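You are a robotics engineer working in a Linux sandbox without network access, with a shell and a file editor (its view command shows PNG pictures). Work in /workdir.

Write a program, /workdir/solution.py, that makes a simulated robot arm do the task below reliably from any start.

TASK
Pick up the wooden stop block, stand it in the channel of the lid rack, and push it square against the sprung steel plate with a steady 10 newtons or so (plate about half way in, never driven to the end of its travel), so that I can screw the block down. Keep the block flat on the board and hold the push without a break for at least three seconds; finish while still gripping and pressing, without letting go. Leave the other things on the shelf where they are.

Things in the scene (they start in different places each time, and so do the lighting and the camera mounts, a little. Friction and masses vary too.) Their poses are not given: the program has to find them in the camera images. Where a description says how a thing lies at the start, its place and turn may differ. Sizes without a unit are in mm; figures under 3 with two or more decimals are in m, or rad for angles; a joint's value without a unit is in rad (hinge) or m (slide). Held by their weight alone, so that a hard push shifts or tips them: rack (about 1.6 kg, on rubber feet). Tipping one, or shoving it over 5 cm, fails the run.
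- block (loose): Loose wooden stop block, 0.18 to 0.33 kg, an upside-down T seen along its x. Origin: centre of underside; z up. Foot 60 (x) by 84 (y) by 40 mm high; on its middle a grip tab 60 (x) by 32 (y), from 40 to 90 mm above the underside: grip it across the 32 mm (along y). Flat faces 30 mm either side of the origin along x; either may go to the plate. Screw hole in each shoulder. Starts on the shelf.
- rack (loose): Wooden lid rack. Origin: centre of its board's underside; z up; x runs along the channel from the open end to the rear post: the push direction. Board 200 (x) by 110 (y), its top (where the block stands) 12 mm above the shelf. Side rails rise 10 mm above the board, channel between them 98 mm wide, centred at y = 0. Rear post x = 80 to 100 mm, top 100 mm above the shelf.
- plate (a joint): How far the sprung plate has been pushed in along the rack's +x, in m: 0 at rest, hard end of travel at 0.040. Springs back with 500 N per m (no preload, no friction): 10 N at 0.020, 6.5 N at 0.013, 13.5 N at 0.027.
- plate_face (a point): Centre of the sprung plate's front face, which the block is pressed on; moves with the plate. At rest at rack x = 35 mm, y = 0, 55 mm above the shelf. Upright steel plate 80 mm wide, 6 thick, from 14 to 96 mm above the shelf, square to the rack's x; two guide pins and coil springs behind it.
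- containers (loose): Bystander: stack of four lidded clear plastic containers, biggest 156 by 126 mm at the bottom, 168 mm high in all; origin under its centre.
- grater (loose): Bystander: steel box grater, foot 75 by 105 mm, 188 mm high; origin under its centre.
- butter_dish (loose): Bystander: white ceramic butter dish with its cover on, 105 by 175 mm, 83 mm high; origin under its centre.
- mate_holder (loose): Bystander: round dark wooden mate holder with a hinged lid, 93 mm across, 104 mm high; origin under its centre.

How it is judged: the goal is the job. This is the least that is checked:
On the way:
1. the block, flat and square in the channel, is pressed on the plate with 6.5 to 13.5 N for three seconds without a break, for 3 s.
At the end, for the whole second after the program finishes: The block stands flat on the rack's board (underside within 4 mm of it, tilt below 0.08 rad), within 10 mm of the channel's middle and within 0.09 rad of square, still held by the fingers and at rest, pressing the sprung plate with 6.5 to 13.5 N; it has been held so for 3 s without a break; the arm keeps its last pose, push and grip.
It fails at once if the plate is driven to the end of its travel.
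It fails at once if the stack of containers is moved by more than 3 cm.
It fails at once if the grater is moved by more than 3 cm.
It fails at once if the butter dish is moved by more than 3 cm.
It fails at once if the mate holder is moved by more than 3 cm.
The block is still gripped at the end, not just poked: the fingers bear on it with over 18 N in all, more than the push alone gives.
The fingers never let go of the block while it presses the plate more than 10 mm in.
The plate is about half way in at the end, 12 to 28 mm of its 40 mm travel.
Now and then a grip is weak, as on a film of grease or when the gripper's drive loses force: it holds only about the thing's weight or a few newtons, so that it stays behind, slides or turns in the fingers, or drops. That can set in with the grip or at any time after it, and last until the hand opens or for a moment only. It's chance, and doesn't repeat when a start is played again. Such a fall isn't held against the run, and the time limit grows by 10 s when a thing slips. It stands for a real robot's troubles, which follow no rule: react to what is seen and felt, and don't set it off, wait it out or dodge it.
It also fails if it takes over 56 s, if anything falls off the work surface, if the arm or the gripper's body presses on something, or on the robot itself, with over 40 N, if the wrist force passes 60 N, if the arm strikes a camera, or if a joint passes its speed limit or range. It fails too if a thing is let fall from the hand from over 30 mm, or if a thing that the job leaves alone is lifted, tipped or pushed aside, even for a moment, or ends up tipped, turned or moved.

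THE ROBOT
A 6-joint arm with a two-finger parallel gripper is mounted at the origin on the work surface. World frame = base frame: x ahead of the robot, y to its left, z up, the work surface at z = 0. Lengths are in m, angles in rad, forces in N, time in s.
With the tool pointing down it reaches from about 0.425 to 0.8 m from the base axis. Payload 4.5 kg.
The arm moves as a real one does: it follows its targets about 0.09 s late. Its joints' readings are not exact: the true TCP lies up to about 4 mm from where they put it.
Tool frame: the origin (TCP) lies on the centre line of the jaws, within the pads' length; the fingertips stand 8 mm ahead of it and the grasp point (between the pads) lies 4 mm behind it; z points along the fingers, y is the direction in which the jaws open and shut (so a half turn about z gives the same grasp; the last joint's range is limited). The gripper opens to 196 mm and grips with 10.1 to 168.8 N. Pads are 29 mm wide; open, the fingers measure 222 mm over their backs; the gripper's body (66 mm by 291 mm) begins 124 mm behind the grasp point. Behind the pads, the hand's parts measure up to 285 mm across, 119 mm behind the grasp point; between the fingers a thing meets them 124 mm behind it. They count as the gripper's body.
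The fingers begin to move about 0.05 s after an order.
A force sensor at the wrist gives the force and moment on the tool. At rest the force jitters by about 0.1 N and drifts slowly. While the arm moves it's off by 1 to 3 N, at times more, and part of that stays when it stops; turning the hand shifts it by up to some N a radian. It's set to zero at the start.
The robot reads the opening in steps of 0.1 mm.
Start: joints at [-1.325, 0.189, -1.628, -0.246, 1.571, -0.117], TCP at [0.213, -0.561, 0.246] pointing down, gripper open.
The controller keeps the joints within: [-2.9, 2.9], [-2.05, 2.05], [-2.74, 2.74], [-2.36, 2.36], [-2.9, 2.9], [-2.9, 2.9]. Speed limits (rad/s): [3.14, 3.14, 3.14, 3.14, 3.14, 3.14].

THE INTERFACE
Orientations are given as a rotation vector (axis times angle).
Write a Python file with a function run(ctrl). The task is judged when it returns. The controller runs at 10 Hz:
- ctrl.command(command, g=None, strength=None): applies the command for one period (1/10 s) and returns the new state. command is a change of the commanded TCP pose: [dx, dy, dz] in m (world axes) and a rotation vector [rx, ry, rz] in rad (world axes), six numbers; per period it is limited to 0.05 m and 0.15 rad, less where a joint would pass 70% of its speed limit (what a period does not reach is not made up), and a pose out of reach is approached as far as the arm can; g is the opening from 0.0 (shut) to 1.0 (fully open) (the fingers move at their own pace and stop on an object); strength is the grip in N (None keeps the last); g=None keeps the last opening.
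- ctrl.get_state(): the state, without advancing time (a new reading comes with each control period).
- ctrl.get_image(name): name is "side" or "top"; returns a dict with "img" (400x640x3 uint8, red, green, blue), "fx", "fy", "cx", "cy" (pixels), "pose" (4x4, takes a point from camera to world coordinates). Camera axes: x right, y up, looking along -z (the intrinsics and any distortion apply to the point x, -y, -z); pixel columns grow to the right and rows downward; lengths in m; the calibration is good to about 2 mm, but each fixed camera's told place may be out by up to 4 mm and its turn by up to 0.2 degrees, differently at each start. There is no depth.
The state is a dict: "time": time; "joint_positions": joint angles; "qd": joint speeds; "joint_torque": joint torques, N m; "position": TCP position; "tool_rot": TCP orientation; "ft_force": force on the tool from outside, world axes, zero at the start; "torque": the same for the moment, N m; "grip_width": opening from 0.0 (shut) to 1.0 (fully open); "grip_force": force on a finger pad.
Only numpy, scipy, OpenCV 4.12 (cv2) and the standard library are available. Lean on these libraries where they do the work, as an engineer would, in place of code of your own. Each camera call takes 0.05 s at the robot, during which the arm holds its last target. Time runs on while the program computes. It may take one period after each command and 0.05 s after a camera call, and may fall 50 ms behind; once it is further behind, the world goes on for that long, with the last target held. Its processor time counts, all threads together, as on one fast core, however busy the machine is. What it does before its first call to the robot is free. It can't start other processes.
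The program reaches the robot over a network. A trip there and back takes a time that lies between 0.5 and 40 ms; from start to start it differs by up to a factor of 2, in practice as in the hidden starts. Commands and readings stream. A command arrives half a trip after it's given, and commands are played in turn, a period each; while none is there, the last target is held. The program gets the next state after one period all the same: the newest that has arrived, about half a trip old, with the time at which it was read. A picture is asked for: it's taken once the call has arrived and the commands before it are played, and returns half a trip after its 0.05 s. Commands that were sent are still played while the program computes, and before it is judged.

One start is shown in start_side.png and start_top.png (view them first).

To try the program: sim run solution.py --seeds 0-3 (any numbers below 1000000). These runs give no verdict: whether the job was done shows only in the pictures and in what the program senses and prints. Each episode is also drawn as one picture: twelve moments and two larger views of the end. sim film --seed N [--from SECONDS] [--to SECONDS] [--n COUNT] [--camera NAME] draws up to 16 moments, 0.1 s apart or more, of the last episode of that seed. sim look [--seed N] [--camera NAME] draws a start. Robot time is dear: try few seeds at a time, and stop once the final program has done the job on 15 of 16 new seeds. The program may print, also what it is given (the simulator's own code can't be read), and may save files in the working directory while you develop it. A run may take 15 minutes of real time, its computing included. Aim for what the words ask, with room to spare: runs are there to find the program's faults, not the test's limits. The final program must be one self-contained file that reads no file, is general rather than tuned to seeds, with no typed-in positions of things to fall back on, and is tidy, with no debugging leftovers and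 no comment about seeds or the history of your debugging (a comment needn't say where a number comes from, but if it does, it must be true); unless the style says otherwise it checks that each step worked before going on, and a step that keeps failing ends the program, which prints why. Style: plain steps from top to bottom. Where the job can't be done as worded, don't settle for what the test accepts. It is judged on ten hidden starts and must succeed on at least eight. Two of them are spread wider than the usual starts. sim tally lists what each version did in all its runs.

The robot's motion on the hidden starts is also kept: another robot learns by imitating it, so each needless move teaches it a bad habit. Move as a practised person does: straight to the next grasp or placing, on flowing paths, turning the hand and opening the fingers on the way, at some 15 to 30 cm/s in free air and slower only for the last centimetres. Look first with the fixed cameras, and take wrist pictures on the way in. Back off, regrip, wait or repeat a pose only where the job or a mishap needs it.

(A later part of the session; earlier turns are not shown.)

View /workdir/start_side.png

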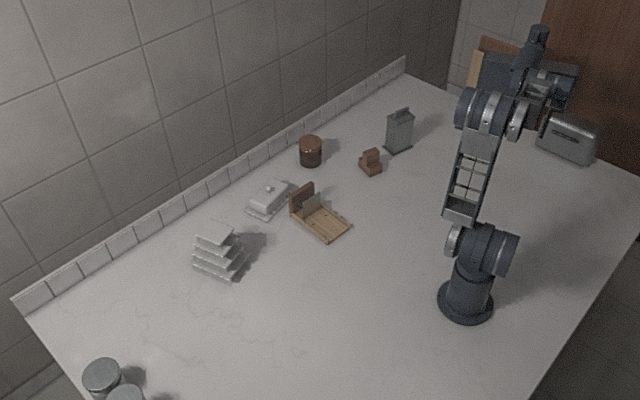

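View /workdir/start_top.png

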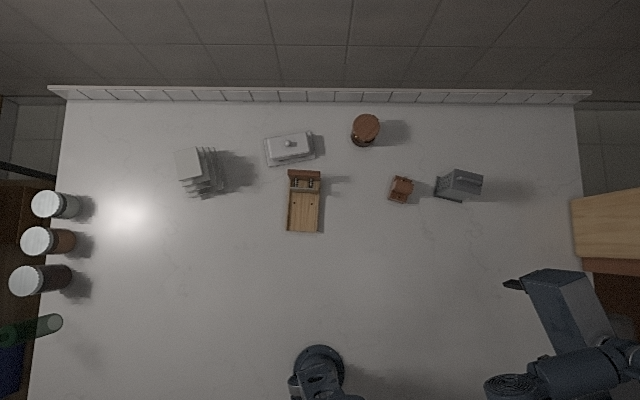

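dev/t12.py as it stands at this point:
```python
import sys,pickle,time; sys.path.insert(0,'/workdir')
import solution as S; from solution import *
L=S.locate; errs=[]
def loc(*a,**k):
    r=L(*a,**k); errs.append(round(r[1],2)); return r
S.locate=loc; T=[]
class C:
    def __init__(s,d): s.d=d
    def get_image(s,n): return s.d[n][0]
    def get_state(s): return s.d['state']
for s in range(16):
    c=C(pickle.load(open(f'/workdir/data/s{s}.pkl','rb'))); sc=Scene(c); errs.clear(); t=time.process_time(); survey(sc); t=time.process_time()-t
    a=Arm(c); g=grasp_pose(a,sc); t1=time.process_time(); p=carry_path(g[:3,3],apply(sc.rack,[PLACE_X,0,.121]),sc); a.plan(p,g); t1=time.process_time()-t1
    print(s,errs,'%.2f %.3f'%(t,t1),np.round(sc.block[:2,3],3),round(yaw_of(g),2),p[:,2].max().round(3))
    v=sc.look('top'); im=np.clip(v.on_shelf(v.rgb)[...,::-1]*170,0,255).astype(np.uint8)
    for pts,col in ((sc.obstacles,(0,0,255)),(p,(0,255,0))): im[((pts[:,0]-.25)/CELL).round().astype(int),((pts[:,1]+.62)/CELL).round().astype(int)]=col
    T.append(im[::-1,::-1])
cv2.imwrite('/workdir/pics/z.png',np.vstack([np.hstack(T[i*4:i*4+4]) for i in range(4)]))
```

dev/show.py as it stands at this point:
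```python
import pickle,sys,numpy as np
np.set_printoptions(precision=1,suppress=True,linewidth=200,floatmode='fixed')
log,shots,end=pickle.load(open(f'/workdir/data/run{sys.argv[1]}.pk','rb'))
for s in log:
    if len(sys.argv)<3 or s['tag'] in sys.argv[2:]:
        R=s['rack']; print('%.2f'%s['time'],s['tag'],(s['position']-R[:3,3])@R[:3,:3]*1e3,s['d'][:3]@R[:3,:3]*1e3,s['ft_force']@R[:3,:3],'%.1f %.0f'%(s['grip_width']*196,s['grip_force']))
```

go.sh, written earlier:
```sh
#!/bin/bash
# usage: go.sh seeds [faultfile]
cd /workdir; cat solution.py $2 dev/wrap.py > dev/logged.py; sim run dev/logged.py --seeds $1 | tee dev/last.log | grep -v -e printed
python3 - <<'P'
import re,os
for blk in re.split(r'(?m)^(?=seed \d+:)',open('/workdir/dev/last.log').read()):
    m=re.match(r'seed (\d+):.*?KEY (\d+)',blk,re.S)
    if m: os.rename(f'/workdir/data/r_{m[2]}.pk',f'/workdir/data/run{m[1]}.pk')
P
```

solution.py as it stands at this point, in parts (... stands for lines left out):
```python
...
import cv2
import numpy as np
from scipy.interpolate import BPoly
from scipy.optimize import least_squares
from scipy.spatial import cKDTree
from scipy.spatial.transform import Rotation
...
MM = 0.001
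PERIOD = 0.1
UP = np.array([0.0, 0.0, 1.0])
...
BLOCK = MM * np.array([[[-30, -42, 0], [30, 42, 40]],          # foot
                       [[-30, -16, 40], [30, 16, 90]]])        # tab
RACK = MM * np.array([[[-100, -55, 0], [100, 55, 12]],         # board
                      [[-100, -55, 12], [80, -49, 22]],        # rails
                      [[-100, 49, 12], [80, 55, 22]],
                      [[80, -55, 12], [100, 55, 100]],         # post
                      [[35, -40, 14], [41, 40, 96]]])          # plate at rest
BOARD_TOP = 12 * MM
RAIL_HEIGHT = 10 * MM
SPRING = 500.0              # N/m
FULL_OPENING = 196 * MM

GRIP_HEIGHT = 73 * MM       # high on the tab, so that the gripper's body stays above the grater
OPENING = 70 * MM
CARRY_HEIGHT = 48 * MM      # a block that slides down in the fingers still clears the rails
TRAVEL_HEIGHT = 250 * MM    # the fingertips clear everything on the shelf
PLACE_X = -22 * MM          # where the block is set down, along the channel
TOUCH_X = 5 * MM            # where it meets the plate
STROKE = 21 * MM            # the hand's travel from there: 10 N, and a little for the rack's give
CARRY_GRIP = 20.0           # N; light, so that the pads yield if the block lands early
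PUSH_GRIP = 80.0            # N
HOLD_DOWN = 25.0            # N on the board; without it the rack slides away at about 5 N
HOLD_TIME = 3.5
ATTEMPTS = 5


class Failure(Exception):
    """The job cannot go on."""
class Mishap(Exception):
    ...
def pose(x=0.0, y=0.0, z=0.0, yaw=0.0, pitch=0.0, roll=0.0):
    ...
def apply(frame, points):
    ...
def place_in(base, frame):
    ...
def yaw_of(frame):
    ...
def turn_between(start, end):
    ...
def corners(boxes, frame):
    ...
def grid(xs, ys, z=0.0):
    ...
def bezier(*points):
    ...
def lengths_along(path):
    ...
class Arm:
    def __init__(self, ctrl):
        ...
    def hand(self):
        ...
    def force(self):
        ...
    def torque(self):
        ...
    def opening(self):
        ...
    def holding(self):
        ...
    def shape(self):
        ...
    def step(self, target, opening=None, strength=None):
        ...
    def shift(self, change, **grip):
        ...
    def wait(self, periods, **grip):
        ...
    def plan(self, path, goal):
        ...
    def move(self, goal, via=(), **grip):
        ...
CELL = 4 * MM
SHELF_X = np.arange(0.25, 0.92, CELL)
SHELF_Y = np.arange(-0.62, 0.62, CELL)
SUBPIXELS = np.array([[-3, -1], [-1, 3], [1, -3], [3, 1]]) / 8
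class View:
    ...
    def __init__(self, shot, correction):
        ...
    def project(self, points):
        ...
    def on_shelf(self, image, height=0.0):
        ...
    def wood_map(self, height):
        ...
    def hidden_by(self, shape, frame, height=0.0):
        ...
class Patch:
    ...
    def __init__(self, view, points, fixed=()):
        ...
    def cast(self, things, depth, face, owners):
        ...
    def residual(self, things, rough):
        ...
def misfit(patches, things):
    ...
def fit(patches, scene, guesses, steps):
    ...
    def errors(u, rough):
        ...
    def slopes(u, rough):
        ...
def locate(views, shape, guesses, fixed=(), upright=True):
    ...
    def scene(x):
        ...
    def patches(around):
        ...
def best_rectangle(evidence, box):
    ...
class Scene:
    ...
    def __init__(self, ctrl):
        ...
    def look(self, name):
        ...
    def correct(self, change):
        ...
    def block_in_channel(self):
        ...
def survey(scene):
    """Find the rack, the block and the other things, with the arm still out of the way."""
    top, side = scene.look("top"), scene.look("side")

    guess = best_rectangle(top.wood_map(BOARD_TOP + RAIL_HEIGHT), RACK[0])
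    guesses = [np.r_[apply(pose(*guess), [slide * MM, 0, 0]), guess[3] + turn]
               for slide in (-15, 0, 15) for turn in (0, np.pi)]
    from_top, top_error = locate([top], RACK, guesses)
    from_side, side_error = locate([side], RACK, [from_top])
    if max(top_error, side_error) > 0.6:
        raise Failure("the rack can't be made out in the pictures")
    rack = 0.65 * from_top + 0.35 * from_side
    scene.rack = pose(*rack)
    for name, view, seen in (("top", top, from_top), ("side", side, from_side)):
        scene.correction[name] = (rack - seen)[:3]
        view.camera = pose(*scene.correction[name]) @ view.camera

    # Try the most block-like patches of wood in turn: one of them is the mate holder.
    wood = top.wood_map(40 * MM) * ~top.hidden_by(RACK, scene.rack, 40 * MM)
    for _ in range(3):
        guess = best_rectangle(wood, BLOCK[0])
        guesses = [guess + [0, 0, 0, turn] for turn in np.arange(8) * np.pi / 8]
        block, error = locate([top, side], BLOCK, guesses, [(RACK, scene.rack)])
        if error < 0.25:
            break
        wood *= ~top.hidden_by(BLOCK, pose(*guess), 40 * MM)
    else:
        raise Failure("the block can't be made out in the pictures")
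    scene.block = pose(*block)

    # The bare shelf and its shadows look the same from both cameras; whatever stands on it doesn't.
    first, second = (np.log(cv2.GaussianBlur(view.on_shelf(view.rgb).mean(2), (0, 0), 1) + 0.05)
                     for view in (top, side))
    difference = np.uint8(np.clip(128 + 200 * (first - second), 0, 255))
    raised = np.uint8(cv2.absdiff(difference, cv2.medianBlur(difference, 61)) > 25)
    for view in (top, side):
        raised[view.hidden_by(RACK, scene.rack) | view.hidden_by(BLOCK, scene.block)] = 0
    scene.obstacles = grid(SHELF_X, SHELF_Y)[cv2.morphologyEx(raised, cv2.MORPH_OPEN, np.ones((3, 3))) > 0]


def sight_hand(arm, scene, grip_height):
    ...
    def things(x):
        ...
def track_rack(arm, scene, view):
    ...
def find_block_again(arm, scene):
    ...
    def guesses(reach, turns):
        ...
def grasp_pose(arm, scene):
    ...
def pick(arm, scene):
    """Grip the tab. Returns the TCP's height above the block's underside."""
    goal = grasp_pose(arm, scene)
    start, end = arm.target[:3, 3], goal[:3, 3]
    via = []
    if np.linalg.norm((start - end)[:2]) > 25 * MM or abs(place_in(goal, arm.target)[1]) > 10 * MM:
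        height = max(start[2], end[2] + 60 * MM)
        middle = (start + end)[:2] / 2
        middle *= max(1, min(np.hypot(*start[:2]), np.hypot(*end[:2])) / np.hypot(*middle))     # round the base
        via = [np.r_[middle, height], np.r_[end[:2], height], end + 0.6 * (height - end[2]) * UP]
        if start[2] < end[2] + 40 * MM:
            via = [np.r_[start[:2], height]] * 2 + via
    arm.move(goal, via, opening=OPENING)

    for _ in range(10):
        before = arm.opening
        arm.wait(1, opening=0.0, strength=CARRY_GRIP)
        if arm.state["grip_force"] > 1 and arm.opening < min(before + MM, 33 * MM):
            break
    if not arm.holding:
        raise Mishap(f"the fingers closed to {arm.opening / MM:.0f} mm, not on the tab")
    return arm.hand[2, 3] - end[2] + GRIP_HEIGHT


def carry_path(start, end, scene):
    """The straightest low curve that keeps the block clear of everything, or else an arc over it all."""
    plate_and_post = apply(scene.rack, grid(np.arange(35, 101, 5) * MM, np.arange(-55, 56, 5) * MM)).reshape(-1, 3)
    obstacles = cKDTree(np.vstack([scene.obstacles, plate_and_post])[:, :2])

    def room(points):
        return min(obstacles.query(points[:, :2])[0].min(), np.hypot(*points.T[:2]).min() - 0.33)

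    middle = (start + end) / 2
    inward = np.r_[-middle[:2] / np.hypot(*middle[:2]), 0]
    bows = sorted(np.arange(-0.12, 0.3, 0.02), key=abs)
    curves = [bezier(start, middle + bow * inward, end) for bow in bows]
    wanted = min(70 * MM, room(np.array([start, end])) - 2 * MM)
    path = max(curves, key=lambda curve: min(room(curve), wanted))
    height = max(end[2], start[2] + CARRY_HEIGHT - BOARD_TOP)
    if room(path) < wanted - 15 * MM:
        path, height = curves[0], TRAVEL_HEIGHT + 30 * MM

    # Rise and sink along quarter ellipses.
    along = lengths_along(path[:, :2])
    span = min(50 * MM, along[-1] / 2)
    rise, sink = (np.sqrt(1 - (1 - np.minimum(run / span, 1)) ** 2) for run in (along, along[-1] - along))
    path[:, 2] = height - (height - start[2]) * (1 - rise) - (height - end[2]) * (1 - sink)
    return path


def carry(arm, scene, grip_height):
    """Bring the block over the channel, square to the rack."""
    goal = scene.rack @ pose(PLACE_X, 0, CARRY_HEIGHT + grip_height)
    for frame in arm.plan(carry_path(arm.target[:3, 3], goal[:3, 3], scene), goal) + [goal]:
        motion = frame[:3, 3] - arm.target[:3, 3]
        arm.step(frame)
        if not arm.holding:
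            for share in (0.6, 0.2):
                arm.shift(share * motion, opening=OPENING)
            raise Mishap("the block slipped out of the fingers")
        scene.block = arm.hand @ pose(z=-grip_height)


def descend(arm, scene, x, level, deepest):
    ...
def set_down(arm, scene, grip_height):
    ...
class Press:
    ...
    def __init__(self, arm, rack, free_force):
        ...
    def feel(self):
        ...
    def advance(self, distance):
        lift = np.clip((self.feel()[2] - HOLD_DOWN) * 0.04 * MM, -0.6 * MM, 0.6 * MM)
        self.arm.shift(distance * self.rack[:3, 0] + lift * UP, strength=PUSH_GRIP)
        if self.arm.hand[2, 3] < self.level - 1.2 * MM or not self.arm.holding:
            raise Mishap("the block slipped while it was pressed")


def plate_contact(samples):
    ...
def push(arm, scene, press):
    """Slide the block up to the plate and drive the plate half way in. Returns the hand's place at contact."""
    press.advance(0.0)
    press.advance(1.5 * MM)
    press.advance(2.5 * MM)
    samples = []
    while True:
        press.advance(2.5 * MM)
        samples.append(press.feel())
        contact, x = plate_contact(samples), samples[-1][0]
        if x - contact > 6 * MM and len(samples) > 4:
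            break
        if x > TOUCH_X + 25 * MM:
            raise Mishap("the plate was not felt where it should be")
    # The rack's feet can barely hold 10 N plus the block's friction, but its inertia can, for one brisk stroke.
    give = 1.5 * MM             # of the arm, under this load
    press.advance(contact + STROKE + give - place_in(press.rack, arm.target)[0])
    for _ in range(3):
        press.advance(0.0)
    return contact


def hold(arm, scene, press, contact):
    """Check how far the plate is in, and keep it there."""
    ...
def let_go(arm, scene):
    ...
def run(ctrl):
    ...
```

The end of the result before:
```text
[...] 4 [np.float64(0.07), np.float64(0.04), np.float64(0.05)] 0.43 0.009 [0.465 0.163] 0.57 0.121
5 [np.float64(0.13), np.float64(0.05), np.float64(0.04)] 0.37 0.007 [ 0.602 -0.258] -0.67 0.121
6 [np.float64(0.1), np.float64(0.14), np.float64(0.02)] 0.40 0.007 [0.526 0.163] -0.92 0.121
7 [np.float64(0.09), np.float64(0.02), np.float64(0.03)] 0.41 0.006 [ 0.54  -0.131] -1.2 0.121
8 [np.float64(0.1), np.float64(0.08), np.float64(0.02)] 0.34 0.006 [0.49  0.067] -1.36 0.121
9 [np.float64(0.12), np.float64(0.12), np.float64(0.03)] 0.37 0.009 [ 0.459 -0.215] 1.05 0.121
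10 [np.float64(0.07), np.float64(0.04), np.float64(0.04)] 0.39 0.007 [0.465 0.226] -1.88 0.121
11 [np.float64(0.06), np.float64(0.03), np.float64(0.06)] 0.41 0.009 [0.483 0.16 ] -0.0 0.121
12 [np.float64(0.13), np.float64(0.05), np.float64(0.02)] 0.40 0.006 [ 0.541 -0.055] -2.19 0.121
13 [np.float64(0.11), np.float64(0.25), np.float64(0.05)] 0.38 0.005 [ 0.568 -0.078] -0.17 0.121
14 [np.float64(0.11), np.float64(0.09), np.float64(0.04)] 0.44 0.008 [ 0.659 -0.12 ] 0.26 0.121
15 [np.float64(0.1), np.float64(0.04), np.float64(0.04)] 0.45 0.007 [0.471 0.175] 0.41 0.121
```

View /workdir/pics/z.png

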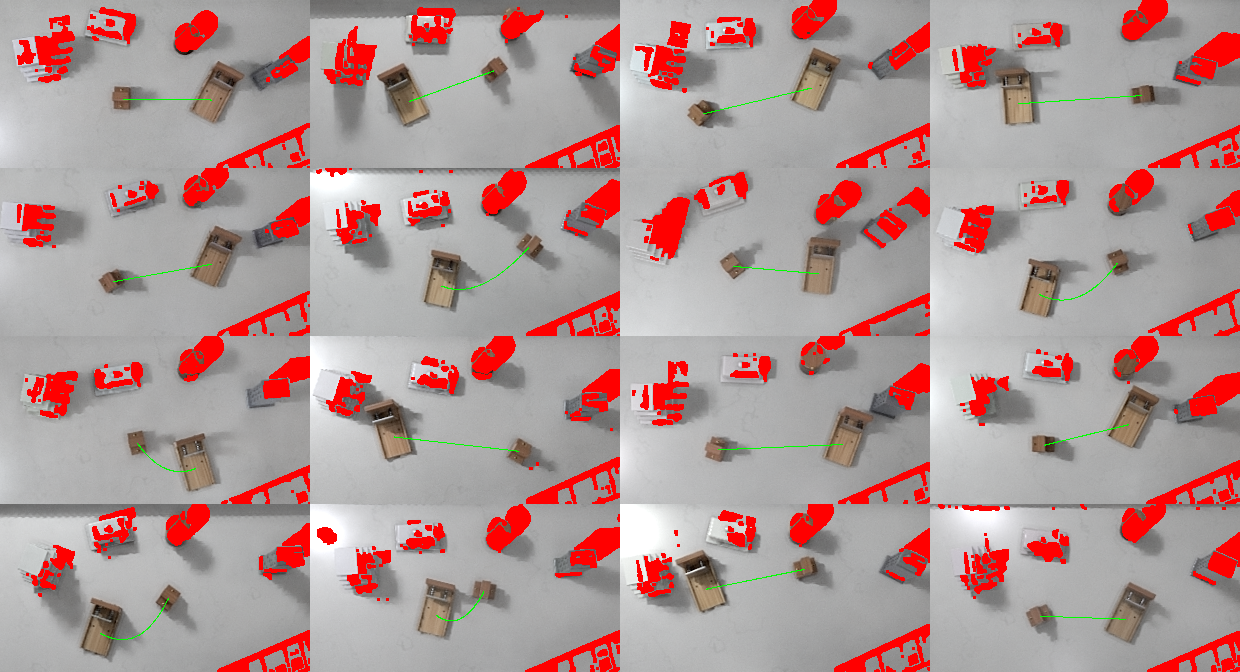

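```bash
cd /workdir; python3 - <<'E'
s=open('solution.py').read()
a=s.index("    obstacles = cKDTree("); b=s.index("        path, height = curves[0]")
s=s[:a]+'''    obstacles = np.vstack([scene.obstacles, plate_and_post])[:, :2]

    def distances(points):
        """From the nearest of the points to each obstacle, and to the ground that's too near the base."""
        return np.r_[cKDTree(points[:, :2]).query(obstacles)[0], np.hypot(*points.T[:2]).min() - 0.33]

    def shortfall(curve):
        return max(0, (wanted - distances(curve[::4])).max())

    wanted = np.minimum(66 * MM, distances(np.array([start, end])) - 2 * MM)
    middle = (start + end) / 2
    inward = np.r_[-middle[:2] / np.hypot(*middle[:2]), 0]
    curves = [bezier(start, middle + bow * inward, end) for bow in sorted(np.arange(-0.1, 0.25, 0.025), key=abs)]
    path = min(curves, key=shortfall)
    height = max(end[2], start[2] + CARRY_HEIGHT - BOARD_TOP)
    if shortfall(path) > 12 * MM:
'''+s[b:]
s=s.replace("cv2.MORPH_OPEN, np.ones((3, 3))) > 0]","cv2.MORPH_OPEN, np.ones((4, 4))) > 0]")
open('solution.py','w').write(s)
E
OPENBLAS_NUM_THREADS=1 python3 dev/t12.py | cut -d']' -f2-; dev/go.sh 3,8,11,14; python3 dev/show.py 14
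```

```text
 0.43 0.017 [0.523 0.125] -1.59 0.121
 0.38 0.019 [ 0.636 -0.118] 0.69 0.121
 0.42 0.019 [0.464 0.284] 0.82 0.121
 0.37 0.017 [ 0.538 -0.23 ] 0.12 0.121
 0.42 0.015 [0.465 0.163] 0.57 0.121
 0.40 0.021 [ 0.602 -0.258] -0.67 0.121
 0.42 0.017 [0.526 0.163] -0.92 0.121
 0.45 0.017 [ 0.54  -0.131] -1.2 0.121
 0.38 0.017 [0.49  0.067] -1.36 0.28
 0.44 0.020 [ 0.459 -0.215] 1.05 0.121
 0.44 0.015 [0.465 0.226] -1.88 0.121
 0.44 0.016 [0.483 0.16 ] -0.0 0.121
 0.40 0.018 [ 0.541 -0.055] -2.19 0.121
 0.41 0.019 [ 0.568 -0.078] -0.17 0.121
 0.43 0.017 [ 0.659 -0.12 ] 0.26 0.121
 0.48 0.018 [0.471 0.175] 0.41 0.121
seed 3: ran (14.37 s, 0.36 s of it while the program computed)
  peaks (forces smoothed over 0.04 s; joint_speed as a share of its limit): {'wrist_N': 32.89, 'joint_speed': 0.22}
      locate 1 5 [0.526 0.263 0.    0.086 0.    0.   ] err 0.09
      locate 1 5 [0.529 0.267 0.    0.102 0.    0.   ] err 0.04
      locate 2 2 [ 0.538 -0.23   0.     0.12   0.     0.   ] err 0.03
      fit [-3.2  2.6 -4.6  0.   0. ]
      fit [ 3.8 -1.3  5. ]
    Holding: plate 20.3 mm in (10.1 N); the rack slid 3.8 mm.
      KEY 51133
seed 8: ran (15.53 s, 0.33 s of it while the program computed)
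  peaks (forces smoothed over 0.04 s; joint_speed as a share of its limit): {'wrist_N': 30.42, 'joint_speed': 0.58}
      locate 1 5 [ 0.411 -0.156  0.     0.298  0.     0.   ] err 0.10
      locate 1 5 [ 0.41  -0.159  0.     0.305  0.     0.   ] err 0.08
      locate 2 2 [ 0.49   0.067  0.    -1.361  0.     0.   ] err 0.02
      fit [-1.4 -4.2  2.   0.   0. ]
      fit [ 4.1 -0.4  8.3]
    Holding: plate 18.6 mm in (9.3 N); the rack slid 4.1 mm.
      KEY 24657
seed 11: ran (14.92 s, 0.41 s of it while the program computed)
  peaks (forces smoothed over 0.04 s; joint_speed as a share of its limit): {'wrist_N': 31.92, 'joint_speed': 0.23}
      locate 1 5 [ 0.579 -0.188  0.    -0.456  0.     0.   ] err 0.06
      locate 1 5 [ 0.594 -0.184  0.    -0.454  0.     0.   ] err 0.03
      locate 2 2 [ 0.483  0.16   0.    -0.003  0.     0.   ] err 0.06
      fit [-2.7  4.3  1.3  0.   0. ]
      fit [ 5.9 -0.4 15.4]
    Holding: plate 18.6 mm in (9.3 N); the rack slid 5.9 mm.
      KEY 51811
seed 14: ran (14.85 s, 0.4 s of it while the program computed)
  peaks (forces smoothed over 0.04 s; joint_speed as a share of its limit): {'wrist_N': 31.86, 'joint_speed': 0.17}
      locate 1 5 [0.599 0.278 0.    0.366 0.    0.   ] err 0.11
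      locate 1 5 [0.602 0.278 0.    0.379 0.    0.   ] err 0.09
      locate 2 2 [ 0.659 -0.12   0.     0.255  0.     0.   ] err 0.04
      fit [ 1.   4.6 -4.7  0.   0. ]
      fit [ 6.3 -0.4 14.8]
    Holding: plate 18.5 mm in (9.3 N); the rack slid 6.3 mm.
      KEY 22437
seed 3 drawn, picture: /workdir/pics/film_34_3.png
seed 8 drawn, picture: /workdir/pics/film_34_8.png
seed 11 drawn, picture: /workdir/pics/film_34_11.png
seed 14 drawn, picture: /workdir/pics/film_34_14.png
4 run
0.64 pick [-664.8 -641.4  245.7] [ 2.7  0.7 -0.0] [-0.8 -0.2  0.5] 194.4 0
0.74 pick [-662.0 -640.6  245.5] [ 7.4  2.0 -0.0] [-1.7 -0.3 -0.6] 177.3 0
0.84 pick [-654.6 -638.7  245.7] [12.0  3.4 -0.0] [-1.4 -0.1  0.1] 155.7 0
0.94 pick [-642.5 -635.4  246.0] [16.6  4.9 -0.0] [-1.1  0.3 -0.6] 133.7 0
1.04 pick [-625.7 -630.6  246.3] [21.2  6.4 -0.0] [-1.4 -0.7  0.1] 111.6 0
1.14 pick [-604.5 -624.2  246.3] [25.4  8.1 -0.1] [-2.8 -0.7 -0.7] 89.4 0
1.24 pick [-579.6 -616.3  246.3] [26.1  8.8 -0.1] [-1.2  0.3 -0.8] 73.0 0
1.34 pick [-553.5 -607.5  246.2] [26.0  9.1 -0.2] [-0.8  1.0 -0.6] 70.4 0
1.44 pick [-527.5 -598.4  246.0] [25.9  9.4 -0.3] [-0.3 -1.3  1.2] 70.1 0
1.54 pick [-501.6 -588.9  245.7] [25.8  9.8 -0.4] [ 0.7 -0.5 -1.5] 69.9 0
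1.64 pick [-475.9 -579.2  245.4] [25.6 10.1 -0.5] [ 0.9 -0.2 -1.4] 69.9 0
1.74 pick [-450.3 -569.1  244.9] [25.5 10.4 -0.7] [-0.3 -1.6 -1.2] 69.9 0
1.84 pick [-424.8 -558.7  244.9] [25.4 10.6 -0.9] [-0.5 -0.8  0.4] 69.9 0
1.94 pick [-399.7 -547.6  243.7] [25.3 10.9 -1.1] [-0.7  1.0 -0.6] 69.9 0
2.04 pick [-374.5 -536.6  242.5] [25.2 11.1 -1.4] [0.5 0.9 0.4] 69.9 0
2.14 pick [-349.4 -525.5  241.1] [25.0 11.4 -1.8] [ 0.1  0.9 -0.2] 69.9 0
2.24 pick [-324.4 -514.2  239.3] [24.9 11.6 -2.2] [-0.7  0.7  0.3] 69.9 0
2.34 pick [-299.5 -502.6  237.1] [24.7 11.8 -2.7] [-2.0  0.8  0.4] 69.9 0
2.44 pick [-274.9 -490.8  234.4] [24.6 12.0 -3.4] [-1.4  1.1 -0.7] 69.9 0
2.54 pick [-250.4 -478.8  231.0] [24.3 12.2 -4.2] [1.3 0.3 0.0] 69.9 0
2.64 pick [-226.1 -466.7  226.8] [24.0 12.3 -5.3] [-0.0  0.4  0.2] 69.9 0
2.74 pick [-202.0 -454.3  221.5] [23.6 12.4 -6.9] [ 0.2 -0.4  0.6] 69.9 0
2.84 pick [-178.4 -442.0  214.7] [22.9 12.3 -9.0] [0.0 0.5 1.1] 69.9 0
2.94 pick [-155.6 -429.8  205.7] [ 21.6  11.9 -12.1] [0.1 1.7 0.5] 69.9 0
3.04 pick [-134.0 -418.0  193.5] [ 19.0  10.7 -16.6] [-0.6  0.3  0.4] 69.9 0
3.14 pick [-115.1 -407.5  177.3] [ 13.3   7.7 -20.3] [2.9 1.1 0.5] 69.9 0
3.24 pick [-101.4 -400.0  157.9] [  6.9   4.1 -20.6] [ 1.4  1.6 -0.5] 69.9 0
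3.34 pick [ -94.3 -395.4  137.2] [  2.9   1.7 -18.5] [ 1.2 -0.0 -0.1] 69.9 0
3.44 pick [ -91.2 -393.4  118.6] [  1.0   0.6 -15.4] [ 1.1  0.8 -0.5] 69.9 0
3.54 pick [ -90.1 -392.7  103.2] [  0.3   0.2 -12.0] [ 0.1  0.1 -1.5] 69.9 0
3.64 pick [ -89.8 -392.6   91.1] [ 0.1  0.0 -8.6] [-0.2  1.1 -2.1] 69.9 0
3.74 pick [ -89.7 -392.6   82.3] [ 0.0  0.0 -5.2] [ 0.5 -0.5 -1.4] 69.9 0
3.84 pick [ -89.7 -392.6   76.7] [ 0.0  0.0 -1.9] [ 0.4  0.6 -1.2] 69.9 0
3.94 pick [ -89.6 -392.7   74.5] [0.0 0.0 0.0] [ 0.5  0.7 -0.6] 68.5 0
4.04 pick [ -89.5 -392.7   74.2] [0.0 0.0 0.0] [0.4 0.3 0.2] 51.3 0
4.14 pick [ -89.6 -392.8   74.2] [0.0 0.0 0.0] [-0.1 -0.3 -0.5] 32.0 20
4.24 carry [ -89.7 -392.9   74.3] [-0.0  0.2  3.8] [ 0.9 -0.1  0.8] 32.0 20
4.34 carry [ -91.0 -391.8   75.9] [-0.1  1.4  8.5] [ 0.4  0.4 -5.0] 32.0 20
4.44 carry [ -91.3 -390.9   84.8] [-0.3  5.2 12.5] [ 1.0 -0.5 -3.9] 32.0 20
4.54 carry [ -91.0 -385.8   98.1] [-0.7 12.2 13.8] [-0.7 -1.2 -3.6] 32.0 20
4.64 carry [ -90.6 -374.2  112.8] [-0.8 21.1  9.7] [ 0.5 -2.5 -1.3] 32.0 20
4.74 carry [ -90.8 -353.7  122.5] [-0.3 27.4  1.0] [ 0.8 -2.0  2.2] 32.0 20
4.84 carry [ -91.4 -326.6  124.1] [ 0.6 27.8  0.0] [-0.5  0.4 -2.3] 32.0 20
4.94 carry [ -90.9 -298.5  123.8] [ 1.6 27.8  0.0] [-0.3  0.5 -2.6] 32.0 20
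5.04 carry [ -89.4 -270.6  123.7] [ 2.5 27.7  0.0] [-0.1  0.1 -3.0] 32.0 20
5.14 carry [ -86.9 -242.8  123.7] [ 3.4 27.6  0.0] [ 1.0 -0.6 -2.1] 32.0 20
5.24 carry [ -83.5 -215.1  123.7] [ 4.4 27.5  0.0] [-0.1 -1.2 -1.7] 32.0 20
5.34 carry [ -79.0 -187.6  123.8] [ 5.3 27.3  0.0] [-0.3 -0.5 -2.7] 32.0 20
5.44 carry [ -73.7 -160.3  123.7] [ 6.3 27.1  0.0] [-1.3 -1.5 -2.0] 32.0 20
5.54 carry [ -67.5 -133.1  124.3] [ 7.3 26.9  0.0] [ 0.1 -0.6 -2.0] 32.0 20
5.64 carry [ -60.2 -106.5  124.7] [ 7.7 25.0  0.0] [ 0.3  0.2 -2.5] 32.0 20
5.74 carry [-52.7 -81.6 124.7] [ 7.3 21.5  0.0] [ 0.1  1.7 -1.9] 32.0 20
5.84 carry [-45.4 -60.0 124.7] [ 6.7 18.0  0.0] [-0.3  0.6 -1.8] 32.0 20
5.94 carry [-38.8 -41.9 124.7] [ 5.8 14.7  0.0] [-1.1  1.6 -1.7] 32.0 20
6.04 carry [-33.1 -27.1 124.3] [ 4.7 11.3  0.0] [ 0.3  0.3 -1.8] 32.0 20
6.14 carry [-28.5 -15.6 123.7] [3.5 8.1 0.0] [ 0.3  1.0 -2.8] 32.0 20
6.24 carry [-25.1  -7.4 123.4] [2.2 4.9 0.0] [ 1.1  1.4 -2.1] 32.0 20
6.34 carry [-23.0  -2.6 123.2] [0.8 1.7 0.0] [-0.3  1.1 -2.2] 32.0 20
6.44 carry [-22.2  -0.7 123.1] [0.0 0.0 0.0] [ 0.4  0.7 -1.9] 32.0 20
6.62 set_down [-19.5   3.4 122.6] [ 0.9 -1.8 -3.0] [-0.5  0.6 -1.3] 32.0 20
6.72 set_down [-18.1   2.3 120.3] [ 0.5 -1.0 -6.0] [ 0.3  0.6 -0.9] 32.0 20
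6.82 set_down [-17.5   1.2 114.4] [ 0.3 -0.5 -7.0] [-0.2 -0.5 -2.5] 32.0 20
6.92 set_down [-17.6   0.5 107.1] [ 0.2 -0.3 -7.0] [ 0.2 -0.2 -2.2] 32.0 20
7.02 set_down [-17.7   0.0 100.1] [ 0.1 -0.2 -4.5] [-0.2  0.3 -2.5] 32.0 20
7.12 set_down [-17.7  -0.2  95.3] [ 0.0 -0.1 -3.0] [-0.2  0.0 -2.6] 32.0 20
7.22 set_down [-17.5  -0.3  92.5] [ 0.0 -0.0 -1.9] [ 0.1 -0.2 -1.8] 32.0 20
7.32 set_down [-17.4  -0.4  90.7] [ 0.0 -0.0 -1.2] [ 0.2  0.3 -1.9] 32.0 20
7.42 set_down [-17.3  -0.4  89.5] [ 0.0 -0.0 -0.8] [ 0.1  0.2 -2.0] 32.0 20
7.52 set_down [-17.3  -0.5  88.6] [ 0.0 -0.0 -0.8] [-0.0  0.0 -2.1] 32.0 20
7.62 set_down [-17.3  -0.5  87.8] [ 0.0 -0.0 -0.8] [-0.2  0.4 -2.2] 32.0 20
7.72 set_down [-17.3  -0.5  87.0] [ 0.0 -0.0 -0.8] [ 0.1  0.1 -2.3] 32.0 20
7.82 set_down [-17.0  -0.5  86.6] [ 0.0 -0.0 -0.8] [-1.0  0.4  2.3] 32.0 20
7.92 set_down [-16.5  -0.5  86.6] [0.0 0.0 0.1] [-1.5  0.2  6.1] 32.0 20
8.02 push [-16.4  -0.6  86.6] [ 0.0  0.0 -0.6] [-1.7  0.3  7.2] 31.7 80
8.12 push [-15.9  -0.6  86.6] [ 1.5 -0.0 -0.6] [-3.6  0.3 14.4] 31.7 80
8.22 push [-14.1  -0.6  86.6] [ 2.5  0.0 -0.3] [-2.9  0.7 14.6] 31.7 80
8.32 push [-11.4  -0.8  86.5] [ 2.5  0.0 -0.3] [-3.8  0.5 16.9] 31.7 80
8.42 push [-8.6 -0.9 86.5] [ 2.5  0.0 -0.2] [-4.5  0.1 18.4] 31.7 80
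8.52 push [-5.9 -1.1 86.5] [ 2.5  0.0 -0.2] [-4.0  0.4 19.3] 31.7 80
8.62 push [-3.3 -1.2 86.5] [ 2.5  0.0 -0.2] [-4.3  0.2 20.0] 31.7 80
8.72 push [-0.7 -1.3 86.5] [ 2.5  0.0 -0.1] [-4.3  0.2 20.7] 31.7 80
8.82 push [ 1.9 -1.5 86.5] [ 2.5  0.0 -0.1] [-4.6  0.6 21.2] 31.7 80
8.92 push [ 4.4 -1.5 86.5] [ 2.5  0.0 -0.1] [-4.8  0.1 21.2] 31.7 80
9.02 push [ 7.0 -1.5 86.5] [ 2.5  0.0 -0.1] [-4.4  0.6 21.6] 31.7 80
9.12 push [ 9.5 -1.6 86.5] [ 2.5  0.0 -0.1] [-5.0  0.2 21.6] 31.7 80
9.22 push [12.1 -1.6 86.5] [ 2.5  0.0 -0.1] [-6.0 -0.1 23.2] 31.7 80
9.32 push [14.5 -1.6 86.5] [2.5 0.0 0.0] [-8.0  0.2 24.4] 31.7 80
9.42 push [16.9 -1.6 86.5] [2.5 0.0 0.1] [-9.3 -0.0 25.2] 31.7 80
9.52 push [21.0 -1.6 86.5] [15.2  0.0  0.1] [-15.6  -0.1  26.8] 31.7 80
9.62 push [31.8 -1.7 86.5] [0.0 0.0 0.1] [-6.6  1.1 23.4] 31.7 80
9.72 push [34.1 -1.7 86.4] [0.0 0.0 0.0] [-12.1   0.3  26.4] 31.7 80
9.82 push [34.2 -1.7 86.5] [0.0 0.0 0.1] [-11.8   0.2  25.9] 31.7 80
9.99 hold [27.9 -1.7 86.4] [0.0 0.0 0.1] [-11.0   0.2  24.9] 31.7 80
10.09 hold [27.9 -1.7 86.5] [0.0 0.0 0.1] [-10.2   0.3  24.2] 31.7 80
10.19 hold [27.9 -1.7 86.5] [0.0 0.0 0.0] [-9.7  0.3 23.7] 31.7 80
10.29 hold [27.8 -1.7 86.5] [0.0 0.0 0.0] [-9.3  0.4 23.5] 31.7 80
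10.39 hold [27.8 -1.7 86.5] [0.0 0.0 0.0] [-9.1  0.3 23.2] 31.7 80
10.49 hold [27.8 -1.7 86.5] [0.0 0.0 0.0] [-9.0  0.2 23.1] 31.7 80
10.59 hold [27.8 -1.7 86.5] [ 0.0  0.0 -0.0] [-8.9  0.2 23.2] 31.7 80
10.69 hold [27.8 -1.7 86.5] [0.0 0.0 0.0] [-9.1  0.2 23.1] 31.7 80
10.79 hold [27.8 -1.7 86.5] [ 0.0  0.0 -0.0] [-9.0  0.3 23.1] 31.7 80
10.89 hold [27.8 -1.7 86.5] [ 0.0  0.0 -0.0] [-9.0  0.2 23.1] 31.7 80
10.99 hold [27.8 -1.7 86.5] [0.0 0.0 0.0] [-8.9  0.2 23.1] 31.7 80
11.09 hold [27.9 -1.7 86.5] [ 0.0  0.0 -0.0] [-8.9  0.3 23.0] 31.7 80
11.19 hold [27.8 -1.7 86.5] [ 0.0  0.0 -0.0] [-8.9  0.2 23.2] 31.7 80
11.29 hold [27.8 -1.7 86.5] [0.0 0.0 0.0] [-9.0  0.3 23.1] 31.7 80
11.39 hold [27.9 -1.7 86.5] [ 0.0  0.0 -0.0] [-9.1  0.3 23.1] 31.7 80
11.49 hold [27.9 -1.7 86.5] [ 0.0  0.0 -0.0] [-9.0  0.2 23.1] 31.7 80
11.59 hold [27.8 -1.7 86.5] [0.0 0.0 0.0] [-9.0  0.3 23.1] 31.7 80
11.69 hold [27.8 -1.7 86.5] [0.0 0.0 0.0] [-8.9  0.1 23.1] 31.7 80
11.79 hold [27.9 -1.7 86.5] [ 0.0  0.0 -0.0] [-9.0  0.2 23.2] 31.7 80
11.89 hold [27.8 -1.7 86.5] [0.0 0.0 0.0] [-9.0  0.2 23.1] 31.7 80
11.99 hold [27.9 -1.7 86.5] [ 0.0  0.0 -0.0] [-9.0  0.1 23.1] 31.7 80
12.09 hold [27.9 -1.7 86.5] [ 0.0  0.0 -0.0] [-9.0  0.2 23.1] 31.7 80
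12.19 hold [27.8 -1.7 86.5] [0.0 0.0 0.0] [-9.0  0.3 23.1] 31.7 80
12.29 hold [27.8 -1.7 86.5] [ 0.0  0.0 -0.0] [-9.1  0.2 23.2] 31.7 80
12.39 hold [27.9 -1.7 86.5] [0.0 0.0 0.0] [-9.0  0.3 23.1] 31.7 80
12.49 hold [27.9 -1.7 86.5] [ 0.0  0.0 -0.0] [-9.0  0.2 23.0] 31.7 80
12.59 hold [27.9 -1.7 86.5] [ 0.0  0.0 -0.0] [-8.9  0.3 23.1] 31.7 80
12.69 hold [27.8 -1.7 86.5] [ 0.0  0.0 -0.0] [-9.1  0.1 23.2] 31.7 80
12.79 hold [27.8 -1.7 86.5] [0.0 0.0 0.0] [-9.1  0.2 23.1] 31.7 80
12.89 hold [27.9 -1.7 86.5] [ 0.0  0.0 -0.0] [-9.0  0.3 23.0] 31.7 80
12.99 hold [27.8 -1.7 86.5] [ 0.0  0.0 -0.0] [-9.0  0.3 23.3] 31.7 80
13.09 hold [27.8 -1.7 86.5] [0.0 0.0 0.0] [-9.2  0.4 23.1] 31.7 80
13.19 hold [27.8 -1.7 86.5] [ 0.0  0.0 -0.0] [-9.1  0.1 23.1] 31.7 80
13.29 hold [27.9 -1.7 86.5] [ 0.0  0.0 -0.0] [-8.9  0.2 23.3] 31.7 80
13.39 hold [27.8 -1.7 86.5] [0.0 0.0 0.0] [-9.1  0.2 23.1] 31.7 80
```

```bash
cd /workdir; python3 - <<'E'
s=open('solution.py').read()
s=s.replace("""    plate_and_post = apply(scene.rack, grid(np.arange(35, 101, 5) * MM, np.arange(-55, 56, 5) * MM)).reshape(-1, 3)
    obstacles = np.vstack([scene.obstacles, plate_and_post])[:, :2]
""","""    post, plate = (apply(scene.rack, np.linspace([low[0], low[1], 0], [low[0], high[1], 0], 12)) for low, high in RACK[3:])
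    obstacles = np.vstack([scene.obstacles, plate, post, post + 20 * MM * scene.rack[:3, 0]])[:, :2]
""")
s=s.replace(".min() - 0.33]",".min() - 0.32]").replace("np.minimum(66 * MM,","np.minimum(62 * MM,")
s=s.replace("""    curves = [bezier(start, middle + bow * inward, end) for bow in sorted(np.arange(-0.1, 0.25, 0.025), key=abs)]
""","""    curves = [bezier(start, start + share * (end - start) + bow * inward, end)
              for bow in sorted(np.arange(-0.1, 0.25, 0.025), key=abs) for share in (0.5, 0.75, 0.25)]
""")
s=s.replace("""    give = 1.5 * MM             # of the arm, under this load
    press.advance(contact + STROKE + give - place_in(press.rack, arm.target)[0])
""","""    press.advance(contact + STROKE - x - SLIDE)         # the hand is one period behind its target
""")
s=s.replace("""    press.advance(0.0)
    press.advance(1.5 * MM)
    press.advance(2.5 * MM)
    samples = []
    while True:
        press.advance(2.5 * MM)
""","""    for share in (0, 0.6, 1):
        press.advance(share * SLIDE)
    samples = []
    while True:
        press.advance(SLIDE)
""")
s=s.replace("STROKE = 21 * MM            # the hand's travel from there: 10 N, and a little for the rack's give","SLIDE = 2.5 * MM            # per period, while feeling for the plate\nSTROKE = 23 * MM            # the hand's travel past the touch: 10 N, and a little for the rack's creep")
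s=s.replace("HOLD_DOWN = 25.0 ","HOLD_DOWN = 28.0 ").replace("self.level - 1.2 * MM","self.level - 1.0 * MM")
s=s.replace("""    if not arm.holding:
        raise Mishap(f"the fingers closed""","""    if np.linalg.norm(arm.hand[:3, 3] - end) > 8 * MM:
        raise Failure("the arm can't reach the block")
    if not arm.holding:
        raise Mishap(f"the fingers closed""")
open('solution.py','w').write(s)
E
cat > dev/f_back.py <<'E'

_hold=hold
def hold(arm,scene,press,contact):
    global HOLD_TIME
    HOLD_TIME=.6; _hold(arm,scene,press,contact); x0=press.feel()[0]; S=[]
    for i in range(24):
        press.advance(-1.4*MM); S.append(press.feel())
    S=S[3:][::-1]; print('  TRUE depth by backing off %.1f'%((x0-plate_contact(S))*1e3),'y %.1f'%(place_in(scene.rack,arm.hand)[1]*1e3))
E
OPENBLAS_NUM_THREADS=1 python3 dev/t12.py | cut -d']' -f2-; dev/go.sh 0,7,8,12,14 dev/f_back.py | grep -v -e locate -e drawn
```

```text
 0.44 0.043 [0.523 0.125] -1.59 0.121
 0.41 0.055 [ 0.636 -0.118] 0.69 0.121
 0.44 0.046 [0.464 0.284] 0.82 0.121
 0.42 0.046 [ 0.538 -0.23 ] 0.12 0.121
 0.41 0.035 [0.465 0.163] 0.57 0.121
 0.37 0.050 [ 0.602 -0.258] -0.67 0.121
 0.41 0.042 [0.526 0.163] -0.92 0.121
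 0.46 0.042 [ 0.54  -0.131] -1.2 0.121
 0.38 0.047 [0.49  0.067] -1.36 0.121
 0.42 0.048 [ 0.459 -0.215] 1.05 0.121
 0.43 0.040 [0.465 0.226] -1.88 0.121
 0.46 0.040 [0.483 0.16 ] -0.0 0.121
 0.44 0.045 [ 0.541 -0.055] -2.19 0.121
 0.44 0.047 [ 0.568 -0.078] -0.17 0.121
 0.43 0.042 [ 0.659 -0.12 ] 0.26 0.121
 0.46 0.040 [0.471 0.175] 0.41 0.121
seed 0: ran (14.77 s, 0.39 s of it while the program computed)
  peaks (forces smoothed over 0.04 s; joint_speed as a share of its limit): {'wrist_N': 38.7, 'joint_speed': 0.52}
      fit [-1.1  3.8  6.6  0.   0. ]
      fit [ 1.4 -0.9 -3. ]
    Holding: plate 20.8 mm in (10.4 N); the rack slid 1.4 mm.
      TRUE depth by backing off 22.7 y 0.1
      KEY 14496
seed 7: ran (16.75 s, 0.73 s of it while the program computed)
  peaks (forces smoothed over 0.04 s; joint_speed as a share of its limit): {'wrist_N': 33.44, 'joint_speed': 0.23}
    Regripping: the block slipped out of the fingers.
      fit [ 0.7 -2.4 -5. ]
      fit [-1.6  0.1 -6.6  0.   0. ]
      fit [ 0.3 -0.  -0.8]
    Holding: plate 21.8 mm in (10.9 N); the rack slid 0.3 mm.
      TRUE depth by backing off 20.7 y 1.3
      KEY 12854
seed 8: ran (15.02 s, 0.33 s of it while the program computed)
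  peaks (forces smoothed over 0.04 s; joint_speed as a share of its limit): {'wrist_N': 35.19, 'joint_speed': 0.53}
      fit [-1.3 -4.3  1.8  0.   0. ]
      fit [ 1.6 -0.8 -8.1]
    Holding: plate 20.1 mm in (10.1 N); the rack slid 1.6 mm.
      TRUE depth by backing off 20.3 y -2.2
      KEY 24657
seed 12: ran (17.99 s, 0.54 s of it while the program computed)
  peaks (forces smoothed over 0.04 s; joint_speed as a share of its limit): {'wrist_N': 37.66, 'joint_speed': 0.38}
    Regripping: the block slipped out of the fingers.
      fit [-1.2  0.4 18.3]
      fit [-0.5  3.1  6.5  0.   0. ]
      fit [  1.6  -0.7 -13.1]
    Holding: plate 20.3 mm in (10.1 N); the rack slid 1.6 mm.
      TRUE depth by backing off 21.1 y 2.7
      KEY 75449
seed 14: ran (14.32 s, 0.38 s of it while the program computed)
  peaks (forces smoothed over 0.04 s; joint_speed as a share of its limit): {'wrist_N': 33.98, 'joint_speed': 0.17}
      fit [ 1.   4.5 -4.5  0.   0. ]
      fit [ 4.4 -0.1 15.6]
    Holding: plate 18.2 mm in (9.1 N); the rack slid 4.4 mm.
      TRUE depth by backing off 17.8 y -0.9
      KEY 22437
5 run
```

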